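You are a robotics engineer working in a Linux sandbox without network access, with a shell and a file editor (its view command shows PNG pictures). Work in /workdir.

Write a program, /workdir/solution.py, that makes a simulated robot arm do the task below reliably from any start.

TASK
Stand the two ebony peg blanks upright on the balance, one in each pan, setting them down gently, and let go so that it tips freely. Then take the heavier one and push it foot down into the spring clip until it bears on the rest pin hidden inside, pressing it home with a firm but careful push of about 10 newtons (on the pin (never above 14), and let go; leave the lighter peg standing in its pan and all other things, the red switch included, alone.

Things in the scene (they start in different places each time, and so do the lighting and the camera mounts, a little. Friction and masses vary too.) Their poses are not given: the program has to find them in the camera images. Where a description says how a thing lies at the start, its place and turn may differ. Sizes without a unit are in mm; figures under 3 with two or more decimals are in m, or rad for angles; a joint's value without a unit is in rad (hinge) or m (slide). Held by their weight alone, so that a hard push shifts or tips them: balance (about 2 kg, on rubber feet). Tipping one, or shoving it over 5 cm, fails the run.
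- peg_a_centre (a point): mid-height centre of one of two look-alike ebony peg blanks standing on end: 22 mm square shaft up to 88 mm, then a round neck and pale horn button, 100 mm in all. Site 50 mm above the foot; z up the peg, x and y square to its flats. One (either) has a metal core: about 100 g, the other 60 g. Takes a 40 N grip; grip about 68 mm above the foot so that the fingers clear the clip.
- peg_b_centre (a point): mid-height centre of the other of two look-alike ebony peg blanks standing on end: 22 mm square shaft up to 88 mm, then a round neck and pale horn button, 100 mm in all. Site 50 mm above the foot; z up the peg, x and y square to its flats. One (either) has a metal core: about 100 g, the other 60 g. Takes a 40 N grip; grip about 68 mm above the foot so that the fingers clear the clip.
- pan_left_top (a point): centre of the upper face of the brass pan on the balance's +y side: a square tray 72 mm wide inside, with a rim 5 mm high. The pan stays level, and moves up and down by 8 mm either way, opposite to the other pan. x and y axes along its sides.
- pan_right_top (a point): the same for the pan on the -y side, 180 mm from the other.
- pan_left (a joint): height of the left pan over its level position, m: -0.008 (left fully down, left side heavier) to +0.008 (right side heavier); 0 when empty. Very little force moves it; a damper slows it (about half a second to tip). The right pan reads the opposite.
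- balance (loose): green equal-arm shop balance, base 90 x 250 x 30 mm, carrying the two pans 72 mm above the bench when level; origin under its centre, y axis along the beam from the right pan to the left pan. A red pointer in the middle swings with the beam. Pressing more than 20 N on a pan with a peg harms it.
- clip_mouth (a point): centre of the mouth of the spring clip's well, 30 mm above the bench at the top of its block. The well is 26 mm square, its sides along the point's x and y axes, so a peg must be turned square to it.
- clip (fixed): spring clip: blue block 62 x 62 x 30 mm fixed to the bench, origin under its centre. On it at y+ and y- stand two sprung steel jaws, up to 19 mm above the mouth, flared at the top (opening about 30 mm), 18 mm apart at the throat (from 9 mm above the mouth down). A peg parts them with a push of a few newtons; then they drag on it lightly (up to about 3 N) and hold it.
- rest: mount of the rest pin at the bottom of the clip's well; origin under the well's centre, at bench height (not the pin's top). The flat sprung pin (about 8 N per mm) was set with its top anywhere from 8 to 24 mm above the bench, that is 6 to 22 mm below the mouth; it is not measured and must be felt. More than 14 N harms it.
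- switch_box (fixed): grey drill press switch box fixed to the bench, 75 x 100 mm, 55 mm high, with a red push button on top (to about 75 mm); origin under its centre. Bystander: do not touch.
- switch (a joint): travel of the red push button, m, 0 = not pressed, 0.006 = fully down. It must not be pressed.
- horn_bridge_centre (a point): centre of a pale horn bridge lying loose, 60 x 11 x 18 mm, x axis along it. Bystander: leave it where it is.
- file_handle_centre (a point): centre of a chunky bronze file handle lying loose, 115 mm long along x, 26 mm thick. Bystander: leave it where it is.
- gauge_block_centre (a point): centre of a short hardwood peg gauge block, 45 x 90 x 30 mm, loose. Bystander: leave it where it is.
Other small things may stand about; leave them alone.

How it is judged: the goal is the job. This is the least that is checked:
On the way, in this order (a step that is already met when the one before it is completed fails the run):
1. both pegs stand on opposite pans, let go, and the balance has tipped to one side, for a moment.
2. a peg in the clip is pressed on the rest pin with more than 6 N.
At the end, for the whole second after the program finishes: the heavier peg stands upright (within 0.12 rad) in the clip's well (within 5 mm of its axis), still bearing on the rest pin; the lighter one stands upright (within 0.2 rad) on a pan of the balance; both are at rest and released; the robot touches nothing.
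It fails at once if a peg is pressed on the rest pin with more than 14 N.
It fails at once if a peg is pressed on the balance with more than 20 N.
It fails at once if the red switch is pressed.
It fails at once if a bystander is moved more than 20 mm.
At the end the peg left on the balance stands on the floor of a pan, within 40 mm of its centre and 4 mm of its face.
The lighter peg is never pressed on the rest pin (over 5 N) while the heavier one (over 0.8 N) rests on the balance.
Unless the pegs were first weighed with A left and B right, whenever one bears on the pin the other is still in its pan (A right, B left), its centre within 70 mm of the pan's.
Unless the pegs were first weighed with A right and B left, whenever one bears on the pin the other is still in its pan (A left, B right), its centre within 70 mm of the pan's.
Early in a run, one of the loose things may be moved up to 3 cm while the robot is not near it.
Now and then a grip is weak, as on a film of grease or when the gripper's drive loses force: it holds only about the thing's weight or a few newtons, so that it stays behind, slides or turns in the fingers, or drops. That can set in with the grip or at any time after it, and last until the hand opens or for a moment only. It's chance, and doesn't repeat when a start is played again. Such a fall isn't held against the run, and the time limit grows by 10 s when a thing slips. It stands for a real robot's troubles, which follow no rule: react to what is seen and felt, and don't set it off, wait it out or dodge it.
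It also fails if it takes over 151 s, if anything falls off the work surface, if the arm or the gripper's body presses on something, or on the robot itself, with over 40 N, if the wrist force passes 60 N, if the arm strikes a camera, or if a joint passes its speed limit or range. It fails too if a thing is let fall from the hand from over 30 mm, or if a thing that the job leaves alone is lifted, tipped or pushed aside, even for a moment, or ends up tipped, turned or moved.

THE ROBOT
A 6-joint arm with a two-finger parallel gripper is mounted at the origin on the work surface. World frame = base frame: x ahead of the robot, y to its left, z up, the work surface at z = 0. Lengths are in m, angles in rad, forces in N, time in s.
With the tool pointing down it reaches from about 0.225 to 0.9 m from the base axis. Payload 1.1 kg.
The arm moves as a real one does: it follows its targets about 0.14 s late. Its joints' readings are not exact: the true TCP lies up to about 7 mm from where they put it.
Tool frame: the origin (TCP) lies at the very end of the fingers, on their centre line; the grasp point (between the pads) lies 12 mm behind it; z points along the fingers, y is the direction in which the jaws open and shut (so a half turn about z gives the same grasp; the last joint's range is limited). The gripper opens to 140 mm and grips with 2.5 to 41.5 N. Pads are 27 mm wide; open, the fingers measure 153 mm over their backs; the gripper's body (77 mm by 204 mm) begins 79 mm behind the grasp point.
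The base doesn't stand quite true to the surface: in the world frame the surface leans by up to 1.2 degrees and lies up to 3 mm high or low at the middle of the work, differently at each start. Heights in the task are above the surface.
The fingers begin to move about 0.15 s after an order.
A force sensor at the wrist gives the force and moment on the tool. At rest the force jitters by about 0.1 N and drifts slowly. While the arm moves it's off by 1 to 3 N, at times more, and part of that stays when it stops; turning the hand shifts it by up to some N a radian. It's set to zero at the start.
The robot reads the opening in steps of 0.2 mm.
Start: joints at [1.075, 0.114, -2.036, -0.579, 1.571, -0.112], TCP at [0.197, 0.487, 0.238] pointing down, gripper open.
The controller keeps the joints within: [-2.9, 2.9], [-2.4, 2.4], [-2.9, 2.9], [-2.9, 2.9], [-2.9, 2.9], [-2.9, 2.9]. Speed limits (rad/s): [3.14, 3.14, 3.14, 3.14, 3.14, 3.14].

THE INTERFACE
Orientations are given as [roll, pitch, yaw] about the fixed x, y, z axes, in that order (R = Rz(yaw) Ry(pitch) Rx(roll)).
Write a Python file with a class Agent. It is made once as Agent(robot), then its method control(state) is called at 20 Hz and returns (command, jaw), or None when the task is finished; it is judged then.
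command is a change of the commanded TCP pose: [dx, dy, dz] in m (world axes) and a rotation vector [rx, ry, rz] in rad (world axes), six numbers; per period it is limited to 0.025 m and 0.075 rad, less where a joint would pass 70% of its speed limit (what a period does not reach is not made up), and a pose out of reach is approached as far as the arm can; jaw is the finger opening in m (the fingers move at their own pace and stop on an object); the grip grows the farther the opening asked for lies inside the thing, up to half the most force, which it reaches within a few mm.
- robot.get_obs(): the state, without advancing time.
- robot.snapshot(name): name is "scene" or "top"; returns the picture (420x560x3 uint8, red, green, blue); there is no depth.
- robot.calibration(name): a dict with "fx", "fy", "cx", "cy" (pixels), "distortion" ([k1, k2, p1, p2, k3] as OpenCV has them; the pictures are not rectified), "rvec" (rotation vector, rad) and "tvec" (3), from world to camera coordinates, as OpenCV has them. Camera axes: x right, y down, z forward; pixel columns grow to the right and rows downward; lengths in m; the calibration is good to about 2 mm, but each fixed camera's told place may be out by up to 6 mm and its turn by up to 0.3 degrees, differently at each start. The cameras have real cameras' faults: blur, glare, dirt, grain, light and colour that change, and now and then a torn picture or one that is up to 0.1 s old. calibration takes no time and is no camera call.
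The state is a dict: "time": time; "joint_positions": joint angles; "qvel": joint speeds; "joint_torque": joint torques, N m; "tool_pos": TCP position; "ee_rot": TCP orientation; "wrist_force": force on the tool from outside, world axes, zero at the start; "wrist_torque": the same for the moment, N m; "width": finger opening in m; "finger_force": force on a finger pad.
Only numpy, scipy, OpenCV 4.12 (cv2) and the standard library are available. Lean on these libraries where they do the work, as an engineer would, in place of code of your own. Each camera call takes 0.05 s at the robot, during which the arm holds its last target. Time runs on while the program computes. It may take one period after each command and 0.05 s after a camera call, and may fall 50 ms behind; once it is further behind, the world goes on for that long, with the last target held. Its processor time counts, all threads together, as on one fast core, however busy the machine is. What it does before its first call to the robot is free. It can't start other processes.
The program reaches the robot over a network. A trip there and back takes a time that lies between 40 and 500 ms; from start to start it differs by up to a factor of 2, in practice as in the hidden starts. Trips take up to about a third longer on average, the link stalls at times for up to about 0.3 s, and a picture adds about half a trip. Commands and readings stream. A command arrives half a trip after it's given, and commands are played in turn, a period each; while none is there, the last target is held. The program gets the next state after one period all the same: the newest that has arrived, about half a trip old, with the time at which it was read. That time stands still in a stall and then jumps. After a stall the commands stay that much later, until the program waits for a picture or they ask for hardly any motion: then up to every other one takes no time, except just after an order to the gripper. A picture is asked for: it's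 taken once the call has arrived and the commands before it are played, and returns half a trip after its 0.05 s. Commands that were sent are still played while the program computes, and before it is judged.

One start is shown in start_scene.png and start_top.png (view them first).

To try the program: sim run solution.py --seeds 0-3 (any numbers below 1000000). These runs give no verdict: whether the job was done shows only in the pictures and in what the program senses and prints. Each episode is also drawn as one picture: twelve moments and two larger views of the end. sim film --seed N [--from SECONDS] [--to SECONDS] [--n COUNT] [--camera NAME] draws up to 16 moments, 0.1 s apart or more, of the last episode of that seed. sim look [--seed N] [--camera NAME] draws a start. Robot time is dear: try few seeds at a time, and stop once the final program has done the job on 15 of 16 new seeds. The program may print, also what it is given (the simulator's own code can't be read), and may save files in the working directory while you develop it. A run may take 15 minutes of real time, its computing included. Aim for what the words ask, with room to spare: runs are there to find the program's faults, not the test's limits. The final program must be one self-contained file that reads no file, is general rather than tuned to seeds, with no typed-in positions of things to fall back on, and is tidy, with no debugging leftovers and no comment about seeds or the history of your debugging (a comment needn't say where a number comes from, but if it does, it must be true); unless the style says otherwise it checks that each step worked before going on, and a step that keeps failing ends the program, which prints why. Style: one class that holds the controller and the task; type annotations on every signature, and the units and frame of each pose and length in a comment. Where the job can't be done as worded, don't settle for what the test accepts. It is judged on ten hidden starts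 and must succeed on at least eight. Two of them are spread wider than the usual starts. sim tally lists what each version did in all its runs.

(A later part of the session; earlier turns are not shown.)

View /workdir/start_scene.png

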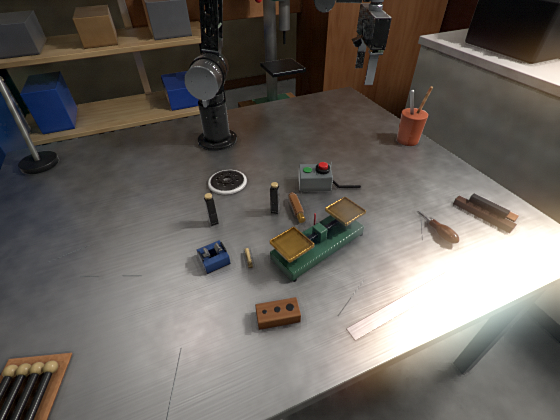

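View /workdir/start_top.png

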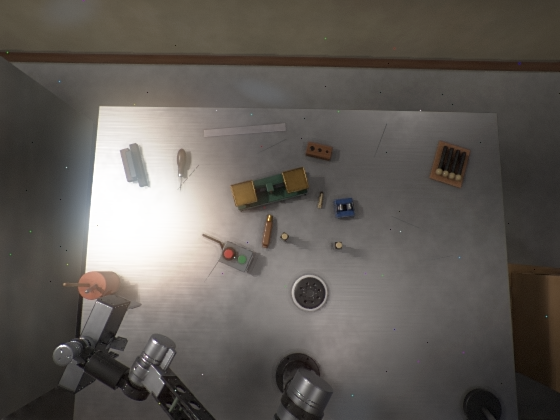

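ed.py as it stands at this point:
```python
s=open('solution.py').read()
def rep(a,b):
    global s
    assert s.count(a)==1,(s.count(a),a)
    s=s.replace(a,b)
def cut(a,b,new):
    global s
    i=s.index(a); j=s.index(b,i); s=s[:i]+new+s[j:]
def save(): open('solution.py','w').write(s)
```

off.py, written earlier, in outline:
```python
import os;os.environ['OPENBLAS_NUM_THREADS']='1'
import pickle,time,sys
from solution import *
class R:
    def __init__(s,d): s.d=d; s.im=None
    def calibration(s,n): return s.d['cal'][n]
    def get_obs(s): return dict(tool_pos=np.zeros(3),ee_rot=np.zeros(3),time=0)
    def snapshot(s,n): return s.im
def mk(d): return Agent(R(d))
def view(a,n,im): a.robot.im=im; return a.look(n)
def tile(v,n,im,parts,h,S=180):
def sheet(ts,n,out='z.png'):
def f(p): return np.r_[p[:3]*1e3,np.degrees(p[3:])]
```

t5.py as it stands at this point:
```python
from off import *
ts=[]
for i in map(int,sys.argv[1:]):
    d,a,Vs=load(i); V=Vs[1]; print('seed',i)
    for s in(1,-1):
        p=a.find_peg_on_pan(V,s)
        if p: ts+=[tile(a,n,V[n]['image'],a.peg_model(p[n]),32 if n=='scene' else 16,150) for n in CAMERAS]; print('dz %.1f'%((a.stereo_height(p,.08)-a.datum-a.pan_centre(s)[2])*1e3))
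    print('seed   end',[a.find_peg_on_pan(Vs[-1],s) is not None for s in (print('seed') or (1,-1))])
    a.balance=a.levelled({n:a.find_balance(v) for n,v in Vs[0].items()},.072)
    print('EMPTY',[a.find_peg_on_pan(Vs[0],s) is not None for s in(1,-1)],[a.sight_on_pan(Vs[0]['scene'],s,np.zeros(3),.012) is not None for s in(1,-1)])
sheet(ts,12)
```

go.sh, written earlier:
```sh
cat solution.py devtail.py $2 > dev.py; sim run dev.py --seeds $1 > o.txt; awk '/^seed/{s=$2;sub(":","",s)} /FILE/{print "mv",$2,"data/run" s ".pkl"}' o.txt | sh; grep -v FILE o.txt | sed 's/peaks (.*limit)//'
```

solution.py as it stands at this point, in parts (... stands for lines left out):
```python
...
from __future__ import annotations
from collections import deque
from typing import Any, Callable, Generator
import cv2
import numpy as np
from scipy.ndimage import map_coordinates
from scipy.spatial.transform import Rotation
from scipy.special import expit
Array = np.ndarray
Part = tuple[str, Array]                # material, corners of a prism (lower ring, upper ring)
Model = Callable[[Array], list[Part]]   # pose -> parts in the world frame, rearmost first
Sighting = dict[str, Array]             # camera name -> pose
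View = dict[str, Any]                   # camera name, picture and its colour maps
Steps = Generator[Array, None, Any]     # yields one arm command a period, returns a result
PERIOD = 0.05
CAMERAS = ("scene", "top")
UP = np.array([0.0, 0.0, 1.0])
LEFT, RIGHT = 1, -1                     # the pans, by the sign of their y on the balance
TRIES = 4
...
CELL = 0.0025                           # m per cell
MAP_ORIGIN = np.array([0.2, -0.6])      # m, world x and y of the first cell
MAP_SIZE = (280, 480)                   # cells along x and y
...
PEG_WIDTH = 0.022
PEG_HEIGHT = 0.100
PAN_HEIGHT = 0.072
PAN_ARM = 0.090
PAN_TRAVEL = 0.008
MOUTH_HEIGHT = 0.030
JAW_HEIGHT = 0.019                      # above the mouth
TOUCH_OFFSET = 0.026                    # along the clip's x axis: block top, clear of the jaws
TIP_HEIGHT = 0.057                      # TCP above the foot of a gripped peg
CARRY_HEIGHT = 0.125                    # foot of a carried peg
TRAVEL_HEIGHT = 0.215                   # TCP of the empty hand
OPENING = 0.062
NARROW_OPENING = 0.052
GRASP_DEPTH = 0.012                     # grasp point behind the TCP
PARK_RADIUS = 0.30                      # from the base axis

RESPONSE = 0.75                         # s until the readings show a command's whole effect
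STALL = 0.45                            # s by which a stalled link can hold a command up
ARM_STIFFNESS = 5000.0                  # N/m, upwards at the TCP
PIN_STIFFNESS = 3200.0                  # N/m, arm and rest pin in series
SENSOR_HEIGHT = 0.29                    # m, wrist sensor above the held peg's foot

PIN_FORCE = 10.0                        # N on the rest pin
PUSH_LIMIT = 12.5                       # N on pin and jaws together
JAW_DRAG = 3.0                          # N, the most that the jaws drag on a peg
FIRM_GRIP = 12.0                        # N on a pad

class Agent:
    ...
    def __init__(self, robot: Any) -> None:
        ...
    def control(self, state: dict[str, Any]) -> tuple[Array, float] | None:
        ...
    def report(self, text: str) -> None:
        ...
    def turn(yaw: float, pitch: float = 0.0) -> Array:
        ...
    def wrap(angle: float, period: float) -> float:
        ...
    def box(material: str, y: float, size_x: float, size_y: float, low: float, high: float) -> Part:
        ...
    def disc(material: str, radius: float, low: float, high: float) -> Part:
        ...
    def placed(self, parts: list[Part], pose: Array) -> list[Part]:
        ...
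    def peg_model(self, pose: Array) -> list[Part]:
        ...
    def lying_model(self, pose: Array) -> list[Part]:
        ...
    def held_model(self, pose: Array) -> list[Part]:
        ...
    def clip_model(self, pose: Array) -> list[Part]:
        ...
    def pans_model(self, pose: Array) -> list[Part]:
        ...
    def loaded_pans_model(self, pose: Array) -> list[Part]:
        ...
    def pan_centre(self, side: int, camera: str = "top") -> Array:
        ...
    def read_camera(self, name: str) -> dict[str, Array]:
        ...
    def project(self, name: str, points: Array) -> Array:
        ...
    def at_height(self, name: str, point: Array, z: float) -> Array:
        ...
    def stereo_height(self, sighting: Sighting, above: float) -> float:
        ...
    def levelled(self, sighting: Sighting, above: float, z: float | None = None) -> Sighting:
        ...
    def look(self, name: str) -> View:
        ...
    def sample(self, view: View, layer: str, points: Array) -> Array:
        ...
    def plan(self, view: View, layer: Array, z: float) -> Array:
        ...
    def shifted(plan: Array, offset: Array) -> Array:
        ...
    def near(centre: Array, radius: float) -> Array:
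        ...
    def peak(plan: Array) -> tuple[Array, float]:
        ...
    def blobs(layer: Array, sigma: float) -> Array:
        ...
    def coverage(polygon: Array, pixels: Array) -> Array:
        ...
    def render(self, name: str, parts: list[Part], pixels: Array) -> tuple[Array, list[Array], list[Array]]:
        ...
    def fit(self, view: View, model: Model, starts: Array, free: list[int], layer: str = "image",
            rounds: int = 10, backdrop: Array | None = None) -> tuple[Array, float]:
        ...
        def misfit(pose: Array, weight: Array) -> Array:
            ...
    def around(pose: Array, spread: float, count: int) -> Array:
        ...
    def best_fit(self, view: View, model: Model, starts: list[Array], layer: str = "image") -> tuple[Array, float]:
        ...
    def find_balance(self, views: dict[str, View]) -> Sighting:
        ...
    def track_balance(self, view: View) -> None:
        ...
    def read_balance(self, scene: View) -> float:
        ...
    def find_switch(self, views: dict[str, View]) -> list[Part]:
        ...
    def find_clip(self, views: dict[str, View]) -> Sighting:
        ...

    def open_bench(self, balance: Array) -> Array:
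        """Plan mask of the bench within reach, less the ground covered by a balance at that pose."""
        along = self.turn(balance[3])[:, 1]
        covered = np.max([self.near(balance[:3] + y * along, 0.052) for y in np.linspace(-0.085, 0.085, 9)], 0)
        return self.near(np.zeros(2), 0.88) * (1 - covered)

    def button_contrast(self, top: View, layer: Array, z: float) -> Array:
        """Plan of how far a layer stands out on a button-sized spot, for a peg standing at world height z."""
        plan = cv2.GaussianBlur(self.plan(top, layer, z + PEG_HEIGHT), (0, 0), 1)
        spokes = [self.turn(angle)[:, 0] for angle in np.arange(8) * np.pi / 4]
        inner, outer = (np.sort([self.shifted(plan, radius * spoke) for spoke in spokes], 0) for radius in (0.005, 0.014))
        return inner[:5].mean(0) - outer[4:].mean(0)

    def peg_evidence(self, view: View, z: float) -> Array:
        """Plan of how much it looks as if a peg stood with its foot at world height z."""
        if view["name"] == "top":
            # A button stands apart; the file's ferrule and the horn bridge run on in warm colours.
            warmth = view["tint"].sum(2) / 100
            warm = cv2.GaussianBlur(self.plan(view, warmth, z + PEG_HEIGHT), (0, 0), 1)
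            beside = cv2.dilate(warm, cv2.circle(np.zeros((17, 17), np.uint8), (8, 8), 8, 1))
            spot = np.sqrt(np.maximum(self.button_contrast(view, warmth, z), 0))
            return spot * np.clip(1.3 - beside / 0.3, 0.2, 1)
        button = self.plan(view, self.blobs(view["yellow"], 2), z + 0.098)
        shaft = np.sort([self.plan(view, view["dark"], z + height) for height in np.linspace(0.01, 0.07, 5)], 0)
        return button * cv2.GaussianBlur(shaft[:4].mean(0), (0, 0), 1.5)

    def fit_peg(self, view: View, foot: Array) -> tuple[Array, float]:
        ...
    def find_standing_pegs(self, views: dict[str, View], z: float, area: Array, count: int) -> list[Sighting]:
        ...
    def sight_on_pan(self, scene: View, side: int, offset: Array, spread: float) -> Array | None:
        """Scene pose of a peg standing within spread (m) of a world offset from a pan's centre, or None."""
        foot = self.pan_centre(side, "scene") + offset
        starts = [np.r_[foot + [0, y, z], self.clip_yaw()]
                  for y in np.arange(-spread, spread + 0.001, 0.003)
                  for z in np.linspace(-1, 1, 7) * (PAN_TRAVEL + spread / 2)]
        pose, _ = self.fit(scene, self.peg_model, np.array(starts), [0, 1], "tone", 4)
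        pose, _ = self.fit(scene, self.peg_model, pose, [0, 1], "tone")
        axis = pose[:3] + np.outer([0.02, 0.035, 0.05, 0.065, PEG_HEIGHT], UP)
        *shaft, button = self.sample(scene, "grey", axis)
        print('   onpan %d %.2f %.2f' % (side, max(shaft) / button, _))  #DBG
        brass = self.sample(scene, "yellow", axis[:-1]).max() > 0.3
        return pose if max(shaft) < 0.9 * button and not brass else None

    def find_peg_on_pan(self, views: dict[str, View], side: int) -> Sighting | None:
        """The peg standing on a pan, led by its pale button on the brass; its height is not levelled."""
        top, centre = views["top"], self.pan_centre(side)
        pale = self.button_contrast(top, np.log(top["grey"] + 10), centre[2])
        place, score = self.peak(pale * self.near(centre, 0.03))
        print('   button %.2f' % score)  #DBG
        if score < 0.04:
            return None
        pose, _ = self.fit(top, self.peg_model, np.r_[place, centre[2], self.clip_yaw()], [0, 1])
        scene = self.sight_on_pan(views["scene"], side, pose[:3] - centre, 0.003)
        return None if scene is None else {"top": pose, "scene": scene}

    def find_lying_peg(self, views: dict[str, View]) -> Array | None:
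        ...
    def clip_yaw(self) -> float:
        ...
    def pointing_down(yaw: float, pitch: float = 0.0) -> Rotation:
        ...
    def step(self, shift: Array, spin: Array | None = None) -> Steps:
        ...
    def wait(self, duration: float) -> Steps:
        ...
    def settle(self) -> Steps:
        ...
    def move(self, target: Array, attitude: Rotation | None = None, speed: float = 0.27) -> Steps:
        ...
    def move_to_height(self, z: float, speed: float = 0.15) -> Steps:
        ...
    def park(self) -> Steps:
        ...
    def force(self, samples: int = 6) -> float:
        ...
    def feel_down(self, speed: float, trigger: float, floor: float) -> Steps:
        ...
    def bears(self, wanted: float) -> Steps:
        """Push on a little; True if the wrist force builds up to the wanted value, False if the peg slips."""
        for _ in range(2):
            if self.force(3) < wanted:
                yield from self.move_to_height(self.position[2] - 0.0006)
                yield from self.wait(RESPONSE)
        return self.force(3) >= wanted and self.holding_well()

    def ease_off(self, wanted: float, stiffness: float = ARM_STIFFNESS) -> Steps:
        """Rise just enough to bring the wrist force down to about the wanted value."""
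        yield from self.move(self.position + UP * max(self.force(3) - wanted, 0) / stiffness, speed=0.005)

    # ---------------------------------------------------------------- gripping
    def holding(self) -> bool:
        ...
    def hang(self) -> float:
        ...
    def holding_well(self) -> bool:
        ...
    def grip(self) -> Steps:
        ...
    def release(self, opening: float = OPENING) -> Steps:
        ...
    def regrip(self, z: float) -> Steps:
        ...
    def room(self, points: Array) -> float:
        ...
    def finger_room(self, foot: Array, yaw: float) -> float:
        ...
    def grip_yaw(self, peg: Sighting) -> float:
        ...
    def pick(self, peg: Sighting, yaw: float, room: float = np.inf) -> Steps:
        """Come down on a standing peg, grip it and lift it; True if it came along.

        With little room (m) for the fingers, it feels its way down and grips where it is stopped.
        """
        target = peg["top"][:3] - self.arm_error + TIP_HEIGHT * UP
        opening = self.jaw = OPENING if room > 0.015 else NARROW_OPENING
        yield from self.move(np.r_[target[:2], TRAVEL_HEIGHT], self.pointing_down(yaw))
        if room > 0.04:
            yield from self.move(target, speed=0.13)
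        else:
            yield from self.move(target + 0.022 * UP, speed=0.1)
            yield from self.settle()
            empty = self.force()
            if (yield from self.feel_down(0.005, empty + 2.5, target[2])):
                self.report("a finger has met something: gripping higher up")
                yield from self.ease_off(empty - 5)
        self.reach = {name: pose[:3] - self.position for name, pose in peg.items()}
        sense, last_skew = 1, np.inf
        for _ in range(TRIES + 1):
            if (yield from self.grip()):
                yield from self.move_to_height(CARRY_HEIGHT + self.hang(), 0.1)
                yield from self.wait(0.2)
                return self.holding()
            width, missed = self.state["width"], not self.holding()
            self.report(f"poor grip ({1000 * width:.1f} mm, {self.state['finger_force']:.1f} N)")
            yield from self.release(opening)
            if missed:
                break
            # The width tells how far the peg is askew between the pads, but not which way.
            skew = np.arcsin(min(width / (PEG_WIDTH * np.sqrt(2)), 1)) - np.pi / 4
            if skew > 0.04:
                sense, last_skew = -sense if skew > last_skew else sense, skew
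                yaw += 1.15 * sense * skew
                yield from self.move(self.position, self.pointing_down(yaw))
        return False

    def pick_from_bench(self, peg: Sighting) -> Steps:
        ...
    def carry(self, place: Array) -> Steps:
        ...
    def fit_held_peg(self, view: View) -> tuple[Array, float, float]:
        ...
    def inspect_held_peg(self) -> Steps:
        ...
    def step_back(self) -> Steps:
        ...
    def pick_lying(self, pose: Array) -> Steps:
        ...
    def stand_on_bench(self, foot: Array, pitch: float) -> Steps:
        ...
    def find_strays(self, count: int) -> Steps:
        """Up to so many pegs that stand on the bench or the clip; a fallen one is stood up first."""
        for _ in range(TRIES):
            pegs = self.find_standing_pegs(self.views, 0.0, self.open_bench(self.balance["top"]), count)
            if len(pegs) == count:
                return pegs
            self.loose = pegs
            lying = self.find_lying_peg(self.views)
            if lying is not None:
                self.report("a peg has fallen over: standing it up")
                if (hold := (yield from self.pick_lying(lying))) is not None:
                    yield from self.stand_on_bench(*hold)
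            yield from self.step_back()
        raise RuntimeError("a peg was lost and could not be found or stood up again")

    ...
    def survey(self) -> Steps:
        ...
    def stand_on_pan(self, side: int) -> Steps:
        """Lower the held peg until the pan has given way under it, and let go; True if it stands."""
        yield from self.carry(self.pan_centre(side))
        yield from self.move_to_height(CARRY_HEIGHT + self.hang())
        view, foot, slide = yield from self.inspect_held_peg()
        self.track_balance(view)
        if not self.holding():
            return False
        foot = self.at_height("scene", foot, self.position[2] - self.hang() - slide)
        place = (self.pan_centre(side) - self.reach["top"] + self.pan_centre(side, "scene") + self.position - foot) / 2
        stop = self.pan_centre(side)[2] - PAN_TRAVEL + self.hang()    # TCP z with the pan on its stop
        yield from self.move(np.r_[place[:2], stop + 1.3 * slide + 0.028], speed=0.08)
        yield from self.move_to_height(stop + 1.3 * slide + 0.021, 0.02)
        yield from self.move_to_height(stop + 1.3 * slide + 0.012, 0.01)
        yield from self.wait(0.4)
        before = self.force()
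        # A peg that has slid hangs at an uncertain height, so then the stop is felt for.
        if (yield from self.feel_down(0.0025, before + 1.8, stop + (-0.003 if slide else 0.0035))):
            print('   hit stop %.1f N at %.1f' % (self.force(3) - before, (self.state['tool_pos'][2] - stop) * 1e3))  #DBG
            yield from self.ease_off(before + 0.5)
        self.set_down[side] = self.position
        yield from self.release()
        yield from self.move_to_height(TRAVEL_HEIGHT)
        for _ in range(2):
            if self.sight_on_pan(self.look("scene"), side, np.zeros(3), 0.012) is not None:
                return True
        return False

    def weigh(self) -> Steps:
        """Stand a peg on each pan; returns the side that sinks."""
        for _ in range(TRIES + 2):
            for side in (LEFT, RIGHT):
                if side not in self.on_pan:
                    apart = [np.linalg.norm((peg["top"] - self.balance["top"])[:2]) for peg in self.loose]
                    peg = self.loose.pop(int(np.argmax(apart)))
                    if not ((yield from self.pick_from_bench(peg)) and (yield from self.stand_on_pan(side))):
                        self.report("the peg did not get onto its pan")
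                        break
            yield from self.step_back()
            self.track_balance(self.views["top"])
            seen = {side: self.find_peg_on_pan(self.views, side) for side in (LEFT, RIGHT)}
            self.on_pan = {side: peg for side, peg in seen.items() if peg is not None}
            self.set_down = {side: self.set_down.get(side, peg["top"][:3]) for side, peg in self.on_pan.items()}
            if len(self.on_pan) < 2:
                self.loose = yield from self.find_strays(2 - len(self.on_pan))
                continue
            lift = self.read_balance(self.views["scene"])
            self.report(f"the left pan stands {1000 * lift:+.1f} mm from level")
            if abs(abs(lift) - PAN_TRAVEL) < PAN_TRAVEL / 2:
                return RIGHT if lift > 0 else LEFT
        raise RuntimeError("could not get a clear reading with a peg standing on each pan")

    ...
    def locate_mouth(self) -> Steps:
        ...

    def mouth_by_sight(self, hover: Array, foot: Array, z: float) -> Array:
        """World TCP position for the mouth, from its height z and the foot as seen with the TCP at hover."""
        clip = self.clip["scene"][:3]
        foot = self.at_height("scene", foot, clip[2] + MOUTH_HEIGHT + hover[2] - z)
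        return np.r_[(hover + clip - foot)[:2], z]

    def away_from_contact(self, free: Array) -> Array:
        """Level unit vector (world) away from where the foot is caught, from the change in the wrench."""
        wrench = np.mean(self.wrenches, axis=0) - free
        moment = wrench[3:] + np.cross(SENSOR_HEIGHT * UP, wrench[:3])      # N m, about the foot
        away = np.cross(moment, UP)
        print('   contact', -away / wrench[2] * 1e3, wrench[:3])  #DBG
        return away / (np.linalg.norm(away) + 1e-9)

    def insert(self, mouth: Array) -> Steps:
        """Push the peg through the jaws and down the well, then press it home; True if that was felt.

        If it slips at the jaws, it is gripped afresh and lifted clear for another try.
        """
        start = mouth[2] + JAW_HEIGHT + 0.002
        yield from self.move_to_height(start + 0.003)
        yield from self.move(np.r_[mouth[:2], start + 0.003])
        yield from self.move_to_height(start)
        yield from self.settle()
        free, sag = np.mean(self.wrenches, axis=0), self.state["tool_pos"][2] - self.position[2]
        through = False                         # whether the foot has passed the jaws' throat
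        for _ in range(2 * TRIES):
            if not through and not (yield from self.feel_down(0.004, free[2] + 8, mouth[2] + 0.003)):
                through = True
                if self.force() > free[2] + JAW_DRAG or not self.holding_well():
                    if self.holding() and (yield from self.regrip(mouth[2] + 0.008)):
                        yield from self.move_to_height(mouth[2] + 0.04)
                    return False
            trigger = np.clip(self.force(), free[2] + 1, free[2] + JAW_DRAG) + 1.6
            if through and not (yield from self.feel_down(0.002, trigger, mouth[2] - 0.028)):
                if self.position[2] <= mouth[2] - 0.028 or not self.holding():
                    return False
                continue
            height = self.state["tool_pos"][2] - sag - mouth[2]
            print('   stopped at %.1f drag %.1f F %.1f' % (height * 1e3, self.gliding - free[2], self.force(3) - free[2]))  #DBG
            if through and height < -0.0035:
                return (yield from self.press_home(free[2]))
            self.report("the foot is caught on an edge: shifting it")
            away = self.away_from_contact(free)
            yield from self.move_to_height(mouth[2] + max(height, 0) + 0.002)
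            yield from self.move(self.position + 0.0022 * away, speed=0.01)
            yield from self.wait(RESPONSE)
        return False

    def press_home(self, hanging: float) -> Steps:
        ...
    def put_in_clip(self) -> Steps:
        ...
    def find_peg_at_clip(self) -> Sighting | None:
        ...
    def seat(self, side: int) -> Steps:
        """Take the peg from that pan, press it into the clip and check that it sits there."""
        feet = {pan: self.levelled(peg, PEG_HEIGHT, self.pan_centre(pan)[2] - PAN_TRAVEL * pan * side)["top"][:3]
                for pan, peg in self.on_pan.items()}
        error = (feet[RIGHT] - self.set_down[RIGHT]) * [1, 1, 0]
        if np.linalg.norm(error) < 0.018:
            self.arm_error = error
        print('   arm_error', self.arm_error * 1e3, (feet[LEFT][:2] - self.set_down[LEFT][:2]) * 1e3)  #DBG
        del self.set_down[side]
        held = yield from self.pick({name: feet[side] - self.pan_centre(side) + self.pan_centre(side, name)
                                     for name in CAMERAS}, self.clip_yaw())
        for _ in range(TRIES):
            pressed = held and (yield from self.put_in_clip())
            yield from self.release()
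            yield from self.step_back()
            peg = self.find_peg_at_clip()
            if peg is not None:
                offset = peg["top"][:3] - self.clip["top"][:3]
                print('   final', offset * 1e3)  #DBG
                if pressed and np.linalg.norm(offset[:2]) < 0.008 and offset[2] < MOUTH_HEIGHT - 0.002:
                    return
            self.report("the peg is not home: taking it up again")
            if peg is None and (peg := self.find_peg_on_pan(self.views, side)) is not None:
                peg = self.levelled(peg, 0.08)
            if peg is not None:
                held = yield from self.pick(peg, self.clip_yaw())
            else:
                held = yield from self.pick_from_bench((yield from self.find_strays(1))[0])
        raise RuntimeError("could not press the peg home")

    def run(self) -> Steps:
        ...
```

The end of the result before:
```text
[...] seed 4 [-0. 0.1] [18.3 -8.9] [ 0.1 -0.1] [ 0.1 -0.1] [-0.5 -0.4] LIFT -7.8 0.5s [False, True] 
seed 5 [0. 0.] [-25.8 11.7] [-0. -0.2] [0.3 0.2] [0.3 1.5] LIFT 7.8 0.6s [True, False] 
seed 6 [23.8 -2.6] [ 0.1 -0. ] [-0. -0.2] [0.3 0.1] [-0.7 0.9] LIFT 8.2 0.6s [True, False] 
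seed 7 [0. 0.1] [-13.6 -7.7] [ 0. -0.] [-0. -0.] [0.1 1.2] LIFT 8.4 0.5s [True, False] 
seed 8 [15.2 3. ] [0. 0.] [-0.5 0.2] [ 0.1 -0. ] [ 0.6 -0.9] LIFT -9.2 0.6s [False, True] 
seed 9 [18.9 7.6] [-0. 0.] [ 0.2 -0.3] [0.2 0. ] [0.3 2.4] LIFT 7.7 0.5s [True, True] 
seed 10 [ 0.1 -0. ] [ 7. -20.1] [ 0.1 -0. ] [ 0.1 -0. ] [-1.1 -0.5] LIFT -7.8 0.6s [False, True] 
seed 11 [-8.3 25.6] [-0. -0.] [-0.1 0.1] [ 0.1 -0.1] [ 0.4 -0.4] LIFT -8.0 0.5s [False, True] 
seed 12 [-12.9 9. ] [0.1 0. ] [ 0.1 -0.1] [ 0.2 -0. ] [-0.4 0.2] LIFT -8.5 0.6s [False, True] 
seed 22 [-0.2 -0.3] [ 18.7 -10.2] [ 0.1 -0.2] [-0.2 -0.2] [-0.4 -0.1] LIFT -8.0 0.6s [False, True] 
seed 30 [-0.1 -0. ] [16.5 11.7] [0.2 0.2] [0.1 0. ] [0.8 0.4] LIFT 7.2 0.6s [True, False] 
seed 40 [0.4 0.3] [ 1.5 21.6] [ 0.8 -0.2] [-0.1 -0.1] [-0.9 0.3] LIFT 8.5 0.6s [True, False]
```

```bash
cd /workdir; python3 - <<'E'
from ed import *
rep('''        # A peg that has slid hangs at an uncertain height, so then the stop is felt for.
''','''        # The descent ends short of the stop, unless the peg hangs lower than it was gripped.
''')
rep("stop + (-0.003 if slide else 0.0035)","stop + 0.003")
cut("            yield from self.step_back()\n            peg = self.find_peg_at_clip()","            self.report(\"the peg is not home",'''            for _ in range(2):
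                yield from self.step_back()
                peg = self.find_peg_at_clip()
                if not pressed:
                    break
                if peg is not None:
                    offset = peg["top"][:3] - self.clip["top"][:3]
                    print('   final', offset * 1e3)  #DBG
                    if np.linalg.norm(offset[:2]) < 0.008 and offset[2] < MOUTH_HEIGHT:
                        return
''')
save()
E
cat > inj_slide.py <<'E'

_B2=Agent
class Agent(_B2):
    k=0
    def grip(s):
        s.k+=1
        if s.k<=3: print('INJ slide'); yield from s.move(s.position+UP*[.012,.02,.016][s.k-1])
        return (yield from super().grip())
E
cat > inj_drop.py <<'E'

_B2=Agent
class Agent(_B2):
    k=0
    def carry(s,place):
        s.k+=1; start=s.position[:2].copy(); n=0
        for c in super().carry(place):
            if s.k==(3 if int(s.clip['top'][0]*50)%2 else 1) and np.linalg.norm(s.position[:2]-start)>(.5 if s.k==3 else .1)*np.linalg.norm(place[:2]-start):
                n+=1; s.jaw=.03 if n<7 else 0.
                if n==1: print('INJ drop',s.k)
            yield c
        s.jaw=0.
E
F='cand\|onpan\|button\|track\|drawn\|discord'; sh go.sh 23 | grep -v $F; sh go.sh 39 | grep -v $F;  sh go.sh 40-41 inj_slide.py | grep -v $F; sh go.sh 42-44 inj_drop.py | grep -v $F
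```

```text
seed 23: ran (91.29 s, 3.47 s of it while the program computed)
  : {'wrist_N': 11.9, 'joint_speed': 0.34}
  printed:
    [  5.4 s] the balance has been moved by 24 mm
       held [-0.2  2.3  0. ] -7.4 0.10 pitch 0.01 0.10
    [ 29.6 s] poor grip (22.0 mm, 10.5 N)
       held [ 2.5 -0.7  0. ] 1.4 0.07 pitch 0.02 0.07
    [ 48.1 s] the left pan stands +8.0 mm from level
       arm_error [ 0.9  1.7 -0. ] [0.6 1.3]
       held [-11.2  -3.1 -12. ] 11.1 0.12 pitch -0.03 0.11
       touch 8.4 N dz 1.2 sag 1.4 [1.2 2.2 1.2]
       stopped at -15.8 drag 0.6 F 8.8
    [ 82.3 s] pressed home with about 9.9 N on the pin
       eased to 2.6
       final [ 0.1  1.6 17.7]
    [ 89.5 s] giving up: the lighter peg is no longer seen on its pan
1 run
seed 39: ran (120.66 s, 3.37 s of it while the program computed)
  : {'wrist_N': 21.16, 'joint_speed': 0.55}
  printed:
    [ 16.0 s] poor grip (22.0 mm, 2.3 N)
       held [-0.1 -0.5  0. ] 0.9 0.14 pitch 0.00 0.14
    [ 23.6 s] the balance has been moved by 30 mm
    [ 40.2 s] a finger has met something: gripping higher up
    [ 43.1 s] poor grip (23.4 mm, 20.7 N)
    [ 45.8 s] poor grip (24.6 mm, 20.8 N)
    [ 48.6 s] poor grip (22.0 mm, 1.9 N)
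       held [-12.4   7.4 -12. ] 13.6 0.13 pitch -0.01 0.13
    [ 69.9 s] the left pan stands -8.4 mm from level
       arm_error [-2.1  3.4 -0. ] [-1.   4.9]
       held [-10.6   1.3 -12. ] 4.5 0.13 pitch -0.01 0.13
       touch 9.5 N dz 2.1 sag 0.3 [-2.5  0.9  2.1]
       stopped at -0.4 drag 0.5 F 9.0
    [ 96.4 s] the foot is caught on an edge: shifting it
       contact [20.4  2.6 -0. ] [-2.6  0.9  8.8]
       stopped at -19.4 drag 0.7 F 7.4
    [112.3 s] pressed home with about 9.7 N on the pin
       eased to 2.5
       final [-0.9 -0.3 13.4]
    [118.9 s] done
1 run
seed 40: ran (116.56 s, 3.62 s of it while the program computed)
  : {'wrist_N': 9.97, 'joint_speed': 0.37}
  printed:
    [  5.5 s] the balance has been moved by 22 mm
    INJ slide
       held [ -6.   10.6 -12. ] 14.3 0.12 pitch -0.02 0.12
    INJ slide
       held [  6.4  -0.5 -12. ] 16.2 0.11 pitch -0.06 0.10
       hit stop 7.9 N at 20.0
    [ 60.1 s] the left pan stands -7.5 mm from level
       arm_error [-0.4  3.5 -0. ] [-5.8  0.8]
    INJ slide
       held [-14.3   1.6 -36. ] 33.4 0.18 pitch -0.10 0.16
       touch 8.8 N dz 27.4 sag 1.2 [ 0.4 -0.8 27.4]
       stopped at 0.3 drag 0.8 F 9.1
    [ 90.7 s] the foot is caught on an edge: shifting it
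       contact [25.7  1.9 -0. ] [-2.7  1.3  9. ]
       stopped at -20.2 drag 0.8 F 7.9
    [107.4 s] pressed home with about 9.7 N on the pin
       eased to 0.2
       final [ 1.9  1.8 15. ]
    [114.8 s] done
seed 41: ran (76.67 s, 3.91 s of it while the program computed)
  : {'wrist_N': 5.96, 'joint_speed': 0.38}
  printed:
    [  4.8 s] the balance has been moved by 15 mm
    INJ slide
    [  9.6 s] poor grip (23.4 mm, 19.1 N)
    INJ slide
    [ 12.7 s] poor grip (20.6 mm, 21.3 N)
    INJ slide
    [ 15.7 s] poor grip (0.4 mm, 0.0 N)
    [ 16.4 s] the peg did not get onto its pan
       held [-5.2  8.9  0. ] -0.2 0.17 pitch 0.01 0.17
       hit stop 6.0 N at 5.1
    [ 47.1 s] poor grip (23.4 mm, 19.9 N)
       held [ 3.1 11.2  0. ] -3.6 0.18 pitch -0.04 0.18
    [ 74.8 s] giving up: a peg was lost and could not be found or stood up again
2 run
seed 42: ran (140.5 s, 5.06 s of it while the program computed)
  : {'wrist_N': 18.05, 'joint_speed': 0.6}
  printed:
    INJ drop 1
       held [ -4.9  14.3 -24. ] 26.7 0.35 pitch -0.04 0.37
    [ 14.7 s] the balance has been moved by 22 mm
    [ 14.7 s] the peg did not get onto its pan
       lying 0.0175 0.09 [421.3 -67.5  11.  185.6]
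    [ 18.3 s] a peg has fallen over: standing it up
    [ 53.8 s] poor grip (22.0 mm, 1.8 N)
       held [2.6 1.5 0. ] -2.2 0.29 pitch 0.02 0.28
       held [3.3 3.2 0. ] -4.4 0.18 pitch 0.03 0.18
    [ 91.9 s] the left pan stands -7.7 mm from level
       arm_error [ 0.8  2.1 -0. ] [0.4 2. ]
       held [-2.6 -3.1  0. ] 1.0 0.16 pitch 0.01 0.16
       touch 10.0 N dz -1.7 sag 0.9 [-0.6  0.8 -1.7]
       stopped at -12.3 drag 0.8 F 7.7
    [131.0 s] pressed home with about 9.9 N on the pin
       eased to 0.9
       final [ 0.5 -0.9 18.6]
    [138.7 s] done
seed 43: ran (139.44 s, 4.65 s of it while the program computed)
  : {'wrist_N': 19.96, 'joint_speed': 0.56}
  printed:
    [  5.0 s] the balance has been moved by 26 mm
       held [-3.7 13.5  0. ] -3.7 0.10 pitch 0.02 0.09
    [ 29.2 s] poor grip (27.1 mm, 20.7 N)
    [ 32.4 s] poor grip (29.5 mm, 20.7 N)
       held [ -5.3  14.5 -12. ] 7.9 0.15 pitch -0.03 0.15
    [ 51.4 s] the left pan stands -7.5 mm from level
       arm_error [ 3.6  6.7 -0. ] [-5.  7.]
    INJ drop 3
       held [ -3.9   7.7 -36. ] 35.1 0.13 pitch 0.37 0.11
    [ 64.4 s] the peg is not home: taking it up again
       lying 0.0198 0.07 [537.8 -50.7  11.  110.1]
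    [ 64.4 s] a peg has fallen over: standing it up
    [ 93.2 s] poor grip (24.4 mm, 19.4 N)
       held [ 6.  -3.4  0. ] 2.2 0.07 pitch -0.00 0.07
       touch 8.5 N dz 5.3 sag 0.9 [1.  2.4 5.3]
       stopped at -0.2 drag 0.9 F 8.4
    [115.5 s] the foot is caught on an edge: shifting it
       contact [28.8 -2.4 -0. ] [-2.7  1.6  8.4]
       stopped at -16.2 drag 0.8 F 6.4
    [131.3 s] pressed home with about 9.6 N on the pin
       eased to 2.6
       final [-0.3 -0.1 17.7]
    [137.6 s] done
seed 44: ran (56.43 s, 3.35 s of it while the program computed)
  : {'wrist_N': 2.32, 'joint_speed': 0.36}
  printed:
    [  5.0 s] the balance has been moved by 23 mm
       held [-4.   6.9  0. ] -5.9 0.16 pitch 0.03 0.15
       held [1.9 6.9 0. ] -2.3 0.18 pitch -0.02 0.18
    [ 42.2 s] the left pan stands -8.2 mm from level
       arm_error [ 0.6  4.9 -0. ] [-0.8  3.8]
    INJ drop 3
       held [-10.   13.5 -12. ] 14.6 0.23 pitch 0.14 0.23
    [ 54.6 s] the peg is not home: taking it up again
       lying 0.0129 0.12 [ 626.9 -187.2   11.   247.1]
    [ 54.6 s] a peg has fallen over: standing it up
    [ 54.6 s] giving up: a peg has fallen where the fingers have no room
3 run
```

```bash
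cd /workdir; python3 - <<'E'
from off import *
ts=[]
for i in(23,41,44):
    d,a,Vs=load(i); print(i)
    for V in Vs[1:][-4:]: print([a.find_peg_on_pan(V,s) is not None for s in(1,-1)])
    V=Vs[-1]
    ts+=[cv2.resize(V['scene']['image'][150:330,120:390,::-1].astype(np.uint8),None,fx=3,fy=3,interpolation=2),cv2.resize(V['top']['image'][130:310,190:460,::-1].astype(np.uint8),None,fx=3,fy=3,interpolation=2)]
sheet(ts,2)
E
```

View /workdir/z.png

```text
23
   button 0.39
   onpan 1 0.07 0.10
   button 0.39
   onpan -1 0.02 0.10
[True, True]
   button 0.39
   onpan 1 0.07 0.10
   button 0.01
[False, False]
41
   button 0.03
   button 0.24
   onpan -1 0.11 0.17
[False, True]
   button 0.04
   button 0.24
   onpan -1 0.11 0.17
[False, True]
   button 0.04
   button 0.25
   onpan -1 0.11 0.17
[False, True]
   button 0.04
   button 0.25
   onpan -1 0.11 0.17
[False, True]
44
   button 0.39
   onpan 1 0.21 0.27
   button 0.31
   onpan -1 0.20 0.18
[True, True]
   button 0.01
   button 0.32
   onpan -1 0.22 0.15
[False, True]
```

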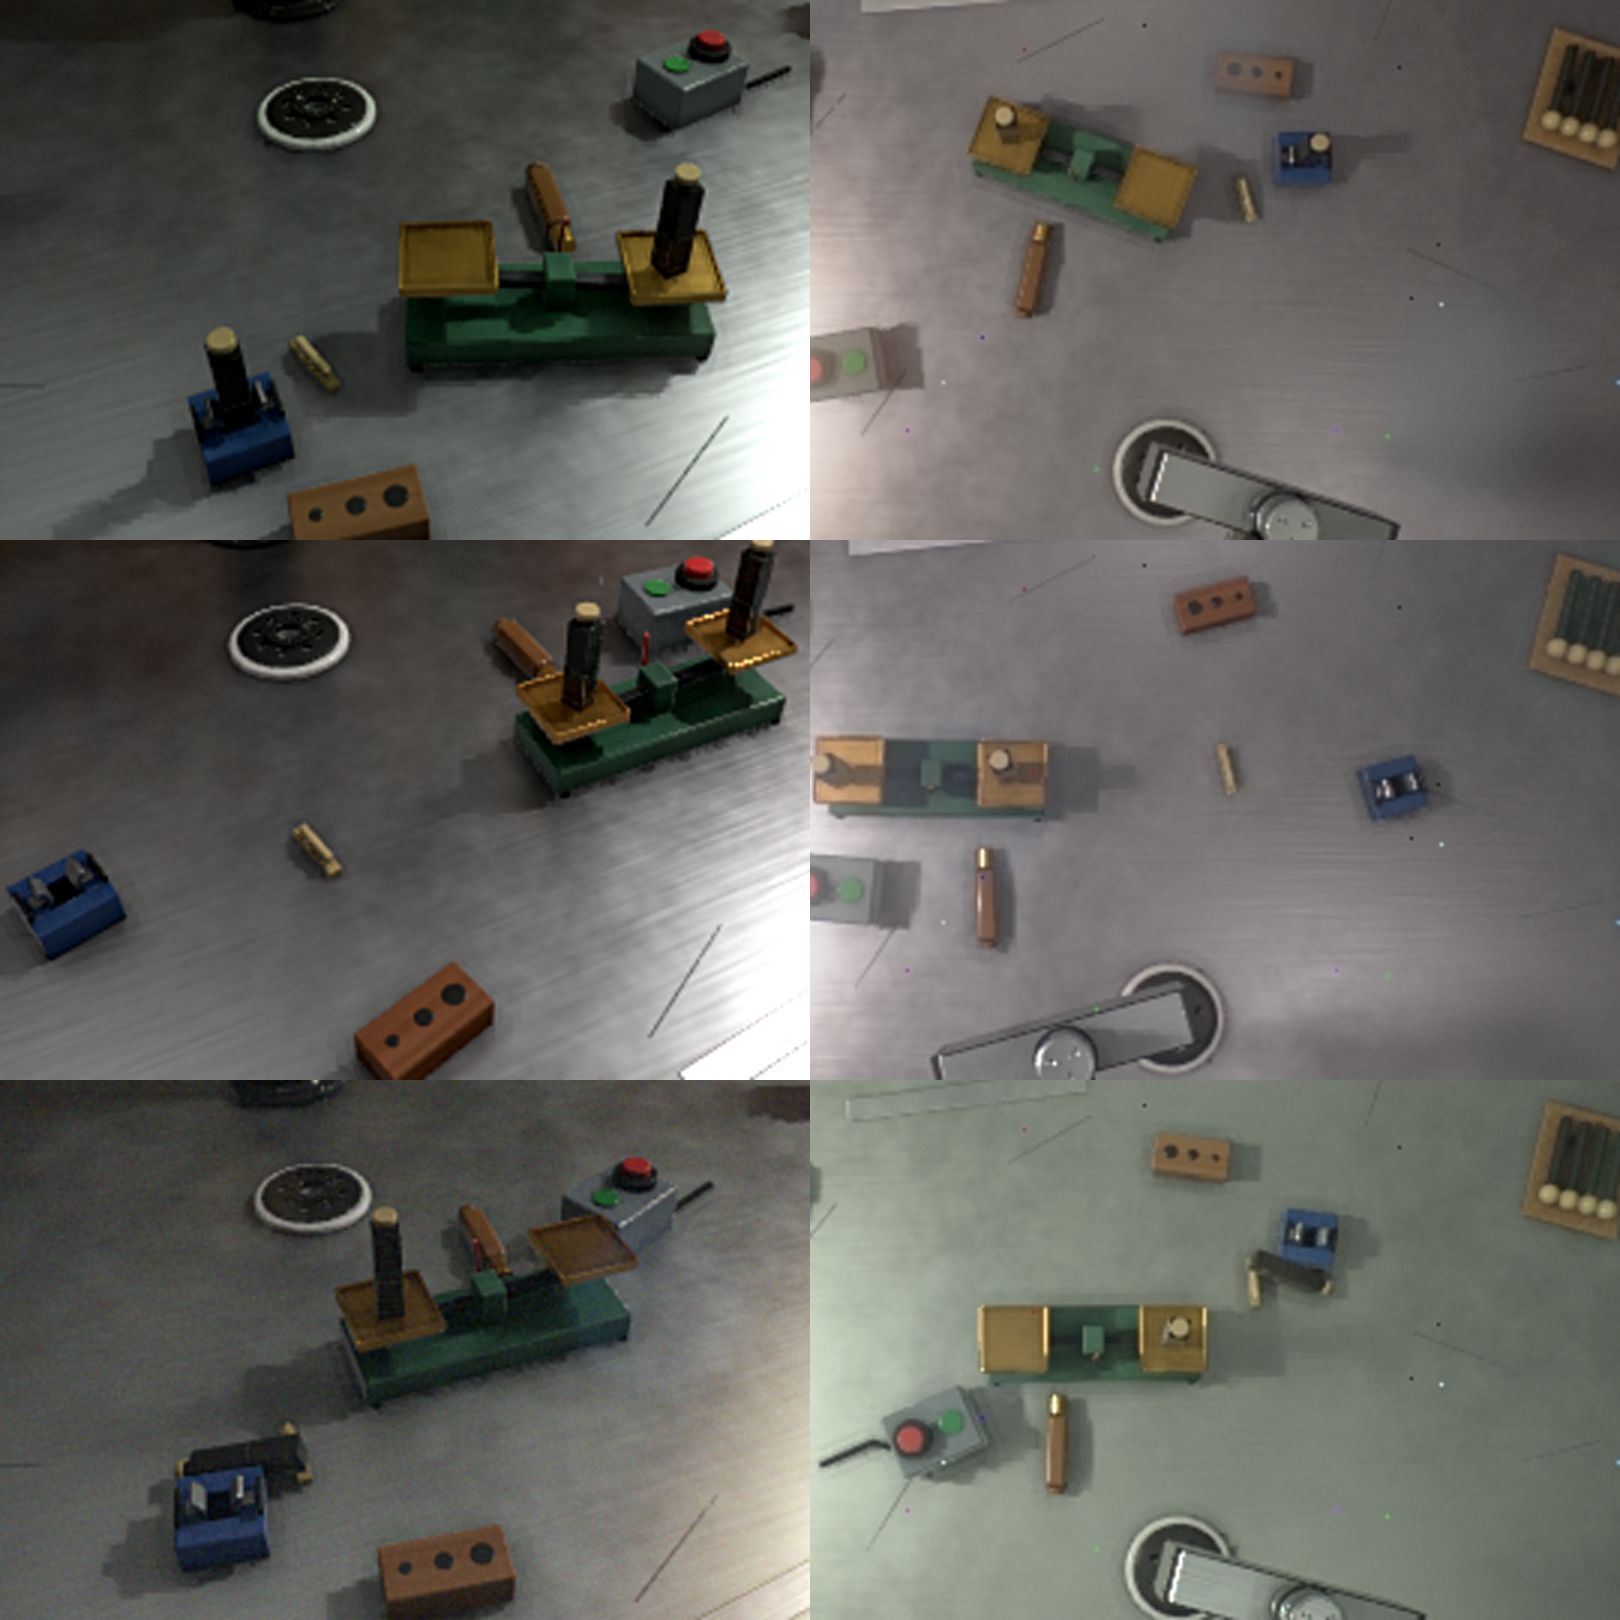

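```bash
cd /workdir; python3 - <<'E'
from ed import *
cut("        brass = self.sample(scene","    def find_peg_on_pan",'''        bare_brass = self.sample(scene, "yellow", axis)[0] > 0.3 and shaft[0] > 0.4 * button
        return pose if max(shaft) < 0.9 * button and not bare_brass else None

''')
rep("def button_contrast(self, top: View, layer: Array, z: float) -> Array:","def button_contrast(self, top: View, layer: Array, z: float, ranks: slice) -> Array:")
rep('''for a peg standing at world height z."""''','''for a peg standing at world height z.

        The spot is compared with those ranks, from the lowest up, of eight samples around it.
        """''')
rep("outer[4:].mean(0)","outer[ranks].mean(0)")
rep("(view, warmth, z), 0)","(view, warmth, z, slice(4, 8)), 0)")
rep('''np.log(top["grey"] + 10), centre[2])''','''np.log(top["image"][..., 1:].sum(2) + 20), centre[2], slice(1, 6))''')
rep("SENSOR_HEIGHT = 0.29                    # m, wrist sensor above the held peg's foot","SENSOR_DEPTH = 0.26                     # m, wrist sensor behind the TCP")
rep("def away_from_contact(self, free: Array)","def away_from_contact(self, free: Array, hang: float)")
rep('''"""Level unit vector (world) away from where the foot is caught, from the change in the wrench."""''','''"""Level unit vector (world) away from where the foot, hang (m) below the TCP, is caught."""''')
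rep("np.cross(SENSOR_HEIGHT * UP, wrench[:3])  ","np.cross((SENSOR_DEPTH + hang) * UP, wrench[:3])")
rep("self.away_from_contact(free)",'self.away_from_contact(free, mouth[2] - MOUTH_HEIGHT - self.clip["top"][2])')
rep("self.feel_down(0.005, empty + 2.5","self.feel_down(0.004, empty + 2.2")
save()
E
cat > t5.py <<'E'
from off import *
ts=[]
for i in [*range(13),22,23,30,39,40,41,42,43,44]:
    d,a,Vs=load(i); V=Vs[{41:2,42:3}.get(i,1)]; print('seed',i)
    for s in(1,-1):
        p=a.find_peg_on_pan(V,s); print(p is not None)
        if p: ts+=[tile(a,'top',V['top']['image'],a.peg_model(p['top'])[2:],12,150)]
    print('end',[a.find_peg_on_pan(Vs[-1],s) is not None for s in (1,-1)])
    a.balance=a.levelled(a.find_balance(Vs[0]),.072)
    print('EMPTY',[a.find_peg_on_pan(Vs[0],s) is not None for s in(1,-1)])
sheet(ts,12)
E
python3 t5.py | grep -v onpan| tr '\n' ' ' | sed 's/seed/\nseed/g;s/button//g;s/  */ /g'
```

View /workdir/z.png

```text

seed 0 0.32 True 0.50 True 0.03 0.50 end [False, True] 0.03 0.10 EMPTY [False, False] 
seed 1 0.43 True 0.44 True 0.10 0.48 end [False, True] 0.07 0.07 EMPTY [False, False] 
seed 2 0.57 True 0.49 True 0.56 0.18 end [True, False] 0.04 0.18 EMPTY [False, False] 
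seed 3 0.52 True 0.56 True 0.54 0.09 end [True, False] 0.13 0.10 EMPTY [False, False] 
seed 4 0.69 True 0.69 True 0.10 0.64 end [False, True] 0.11 0.12 EMPTY [False, False] 
seed 5 0.42 True 0.52 True 0.45 0.09 end [True, False] 0.11 0.06 EMPTY [False, False] 
seed 6 0.68 True 0.58 True 0.64 0.12 end [True, False] 0.10 0.08 EMPTY [False, False] 
seed 7 0.67 True 0.49 True 0.62 0.07 end [True, False] 0.08 0.12 EMPTY [False, True] 
seed 8 0.66 True 0.55 True 0.13 0.59 end [False, True] 0.11 0.18 EMPTY [False, False] 
seed 9 0.59 True 0.59 True 0.58 0.57 end [True, True] 0.15 0.10 EMPTY [False, False] 
seed 10 0.53 True 0.47 True 0.09 0.43 end [False, True] 0.06 0.13 EMPTY [False, False] 
seed 11 0.33 True 0.34 True 0.05 0.35 end [False, True] 0.08 0.03 EMPTY [False, False] 
seed 12 0.55 True 0.57 True 0.11 0.53 end [False, True] 0.12 0.22 EMPTY [False, False] 
seed 22 0.54 True 0.49 True 0.05 0.49 end [False, True] 0.06 0.08 EMPTY [False, True] 
seed 23 0.60 True 0.59 True 0.62 0.10 end [True, False] 0.09 0.08 EMPTY [False, False] 
seed 30 0.58 True 0.66 True 0.60 0.14 end [True, False] 0.15 0.15 EMPTY [False, False] 
seed 39 0.29 True 0.41 True 0.06 0.38 end [False, True] 0.05 0.06 EMPTY [False, False] 
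seed 40 0.60 True 0.49 True 0.16 0.48 end [False, True] 0.14 0.12 EMPTY [False, False] 
seed 41 0.19 True 0.41 True 0.19 0.41 end [True, True] 0.09 0.13 EMPTY [False, False] 
seed 42 0.55 True 0.56 True 0.11 0.59 end [False, True] 0.10 0.08 EMPTY [False, False] 
seed 43 0.51 True 0.63 True 0.10 0.64 end [False, True] 0.08 0.10 EMPTY [False, False] 
seed 44 0.51 True 0.48 True 0.10 0.49 end [False, True] 0.11 0.08 EMPTY [False, False]
```

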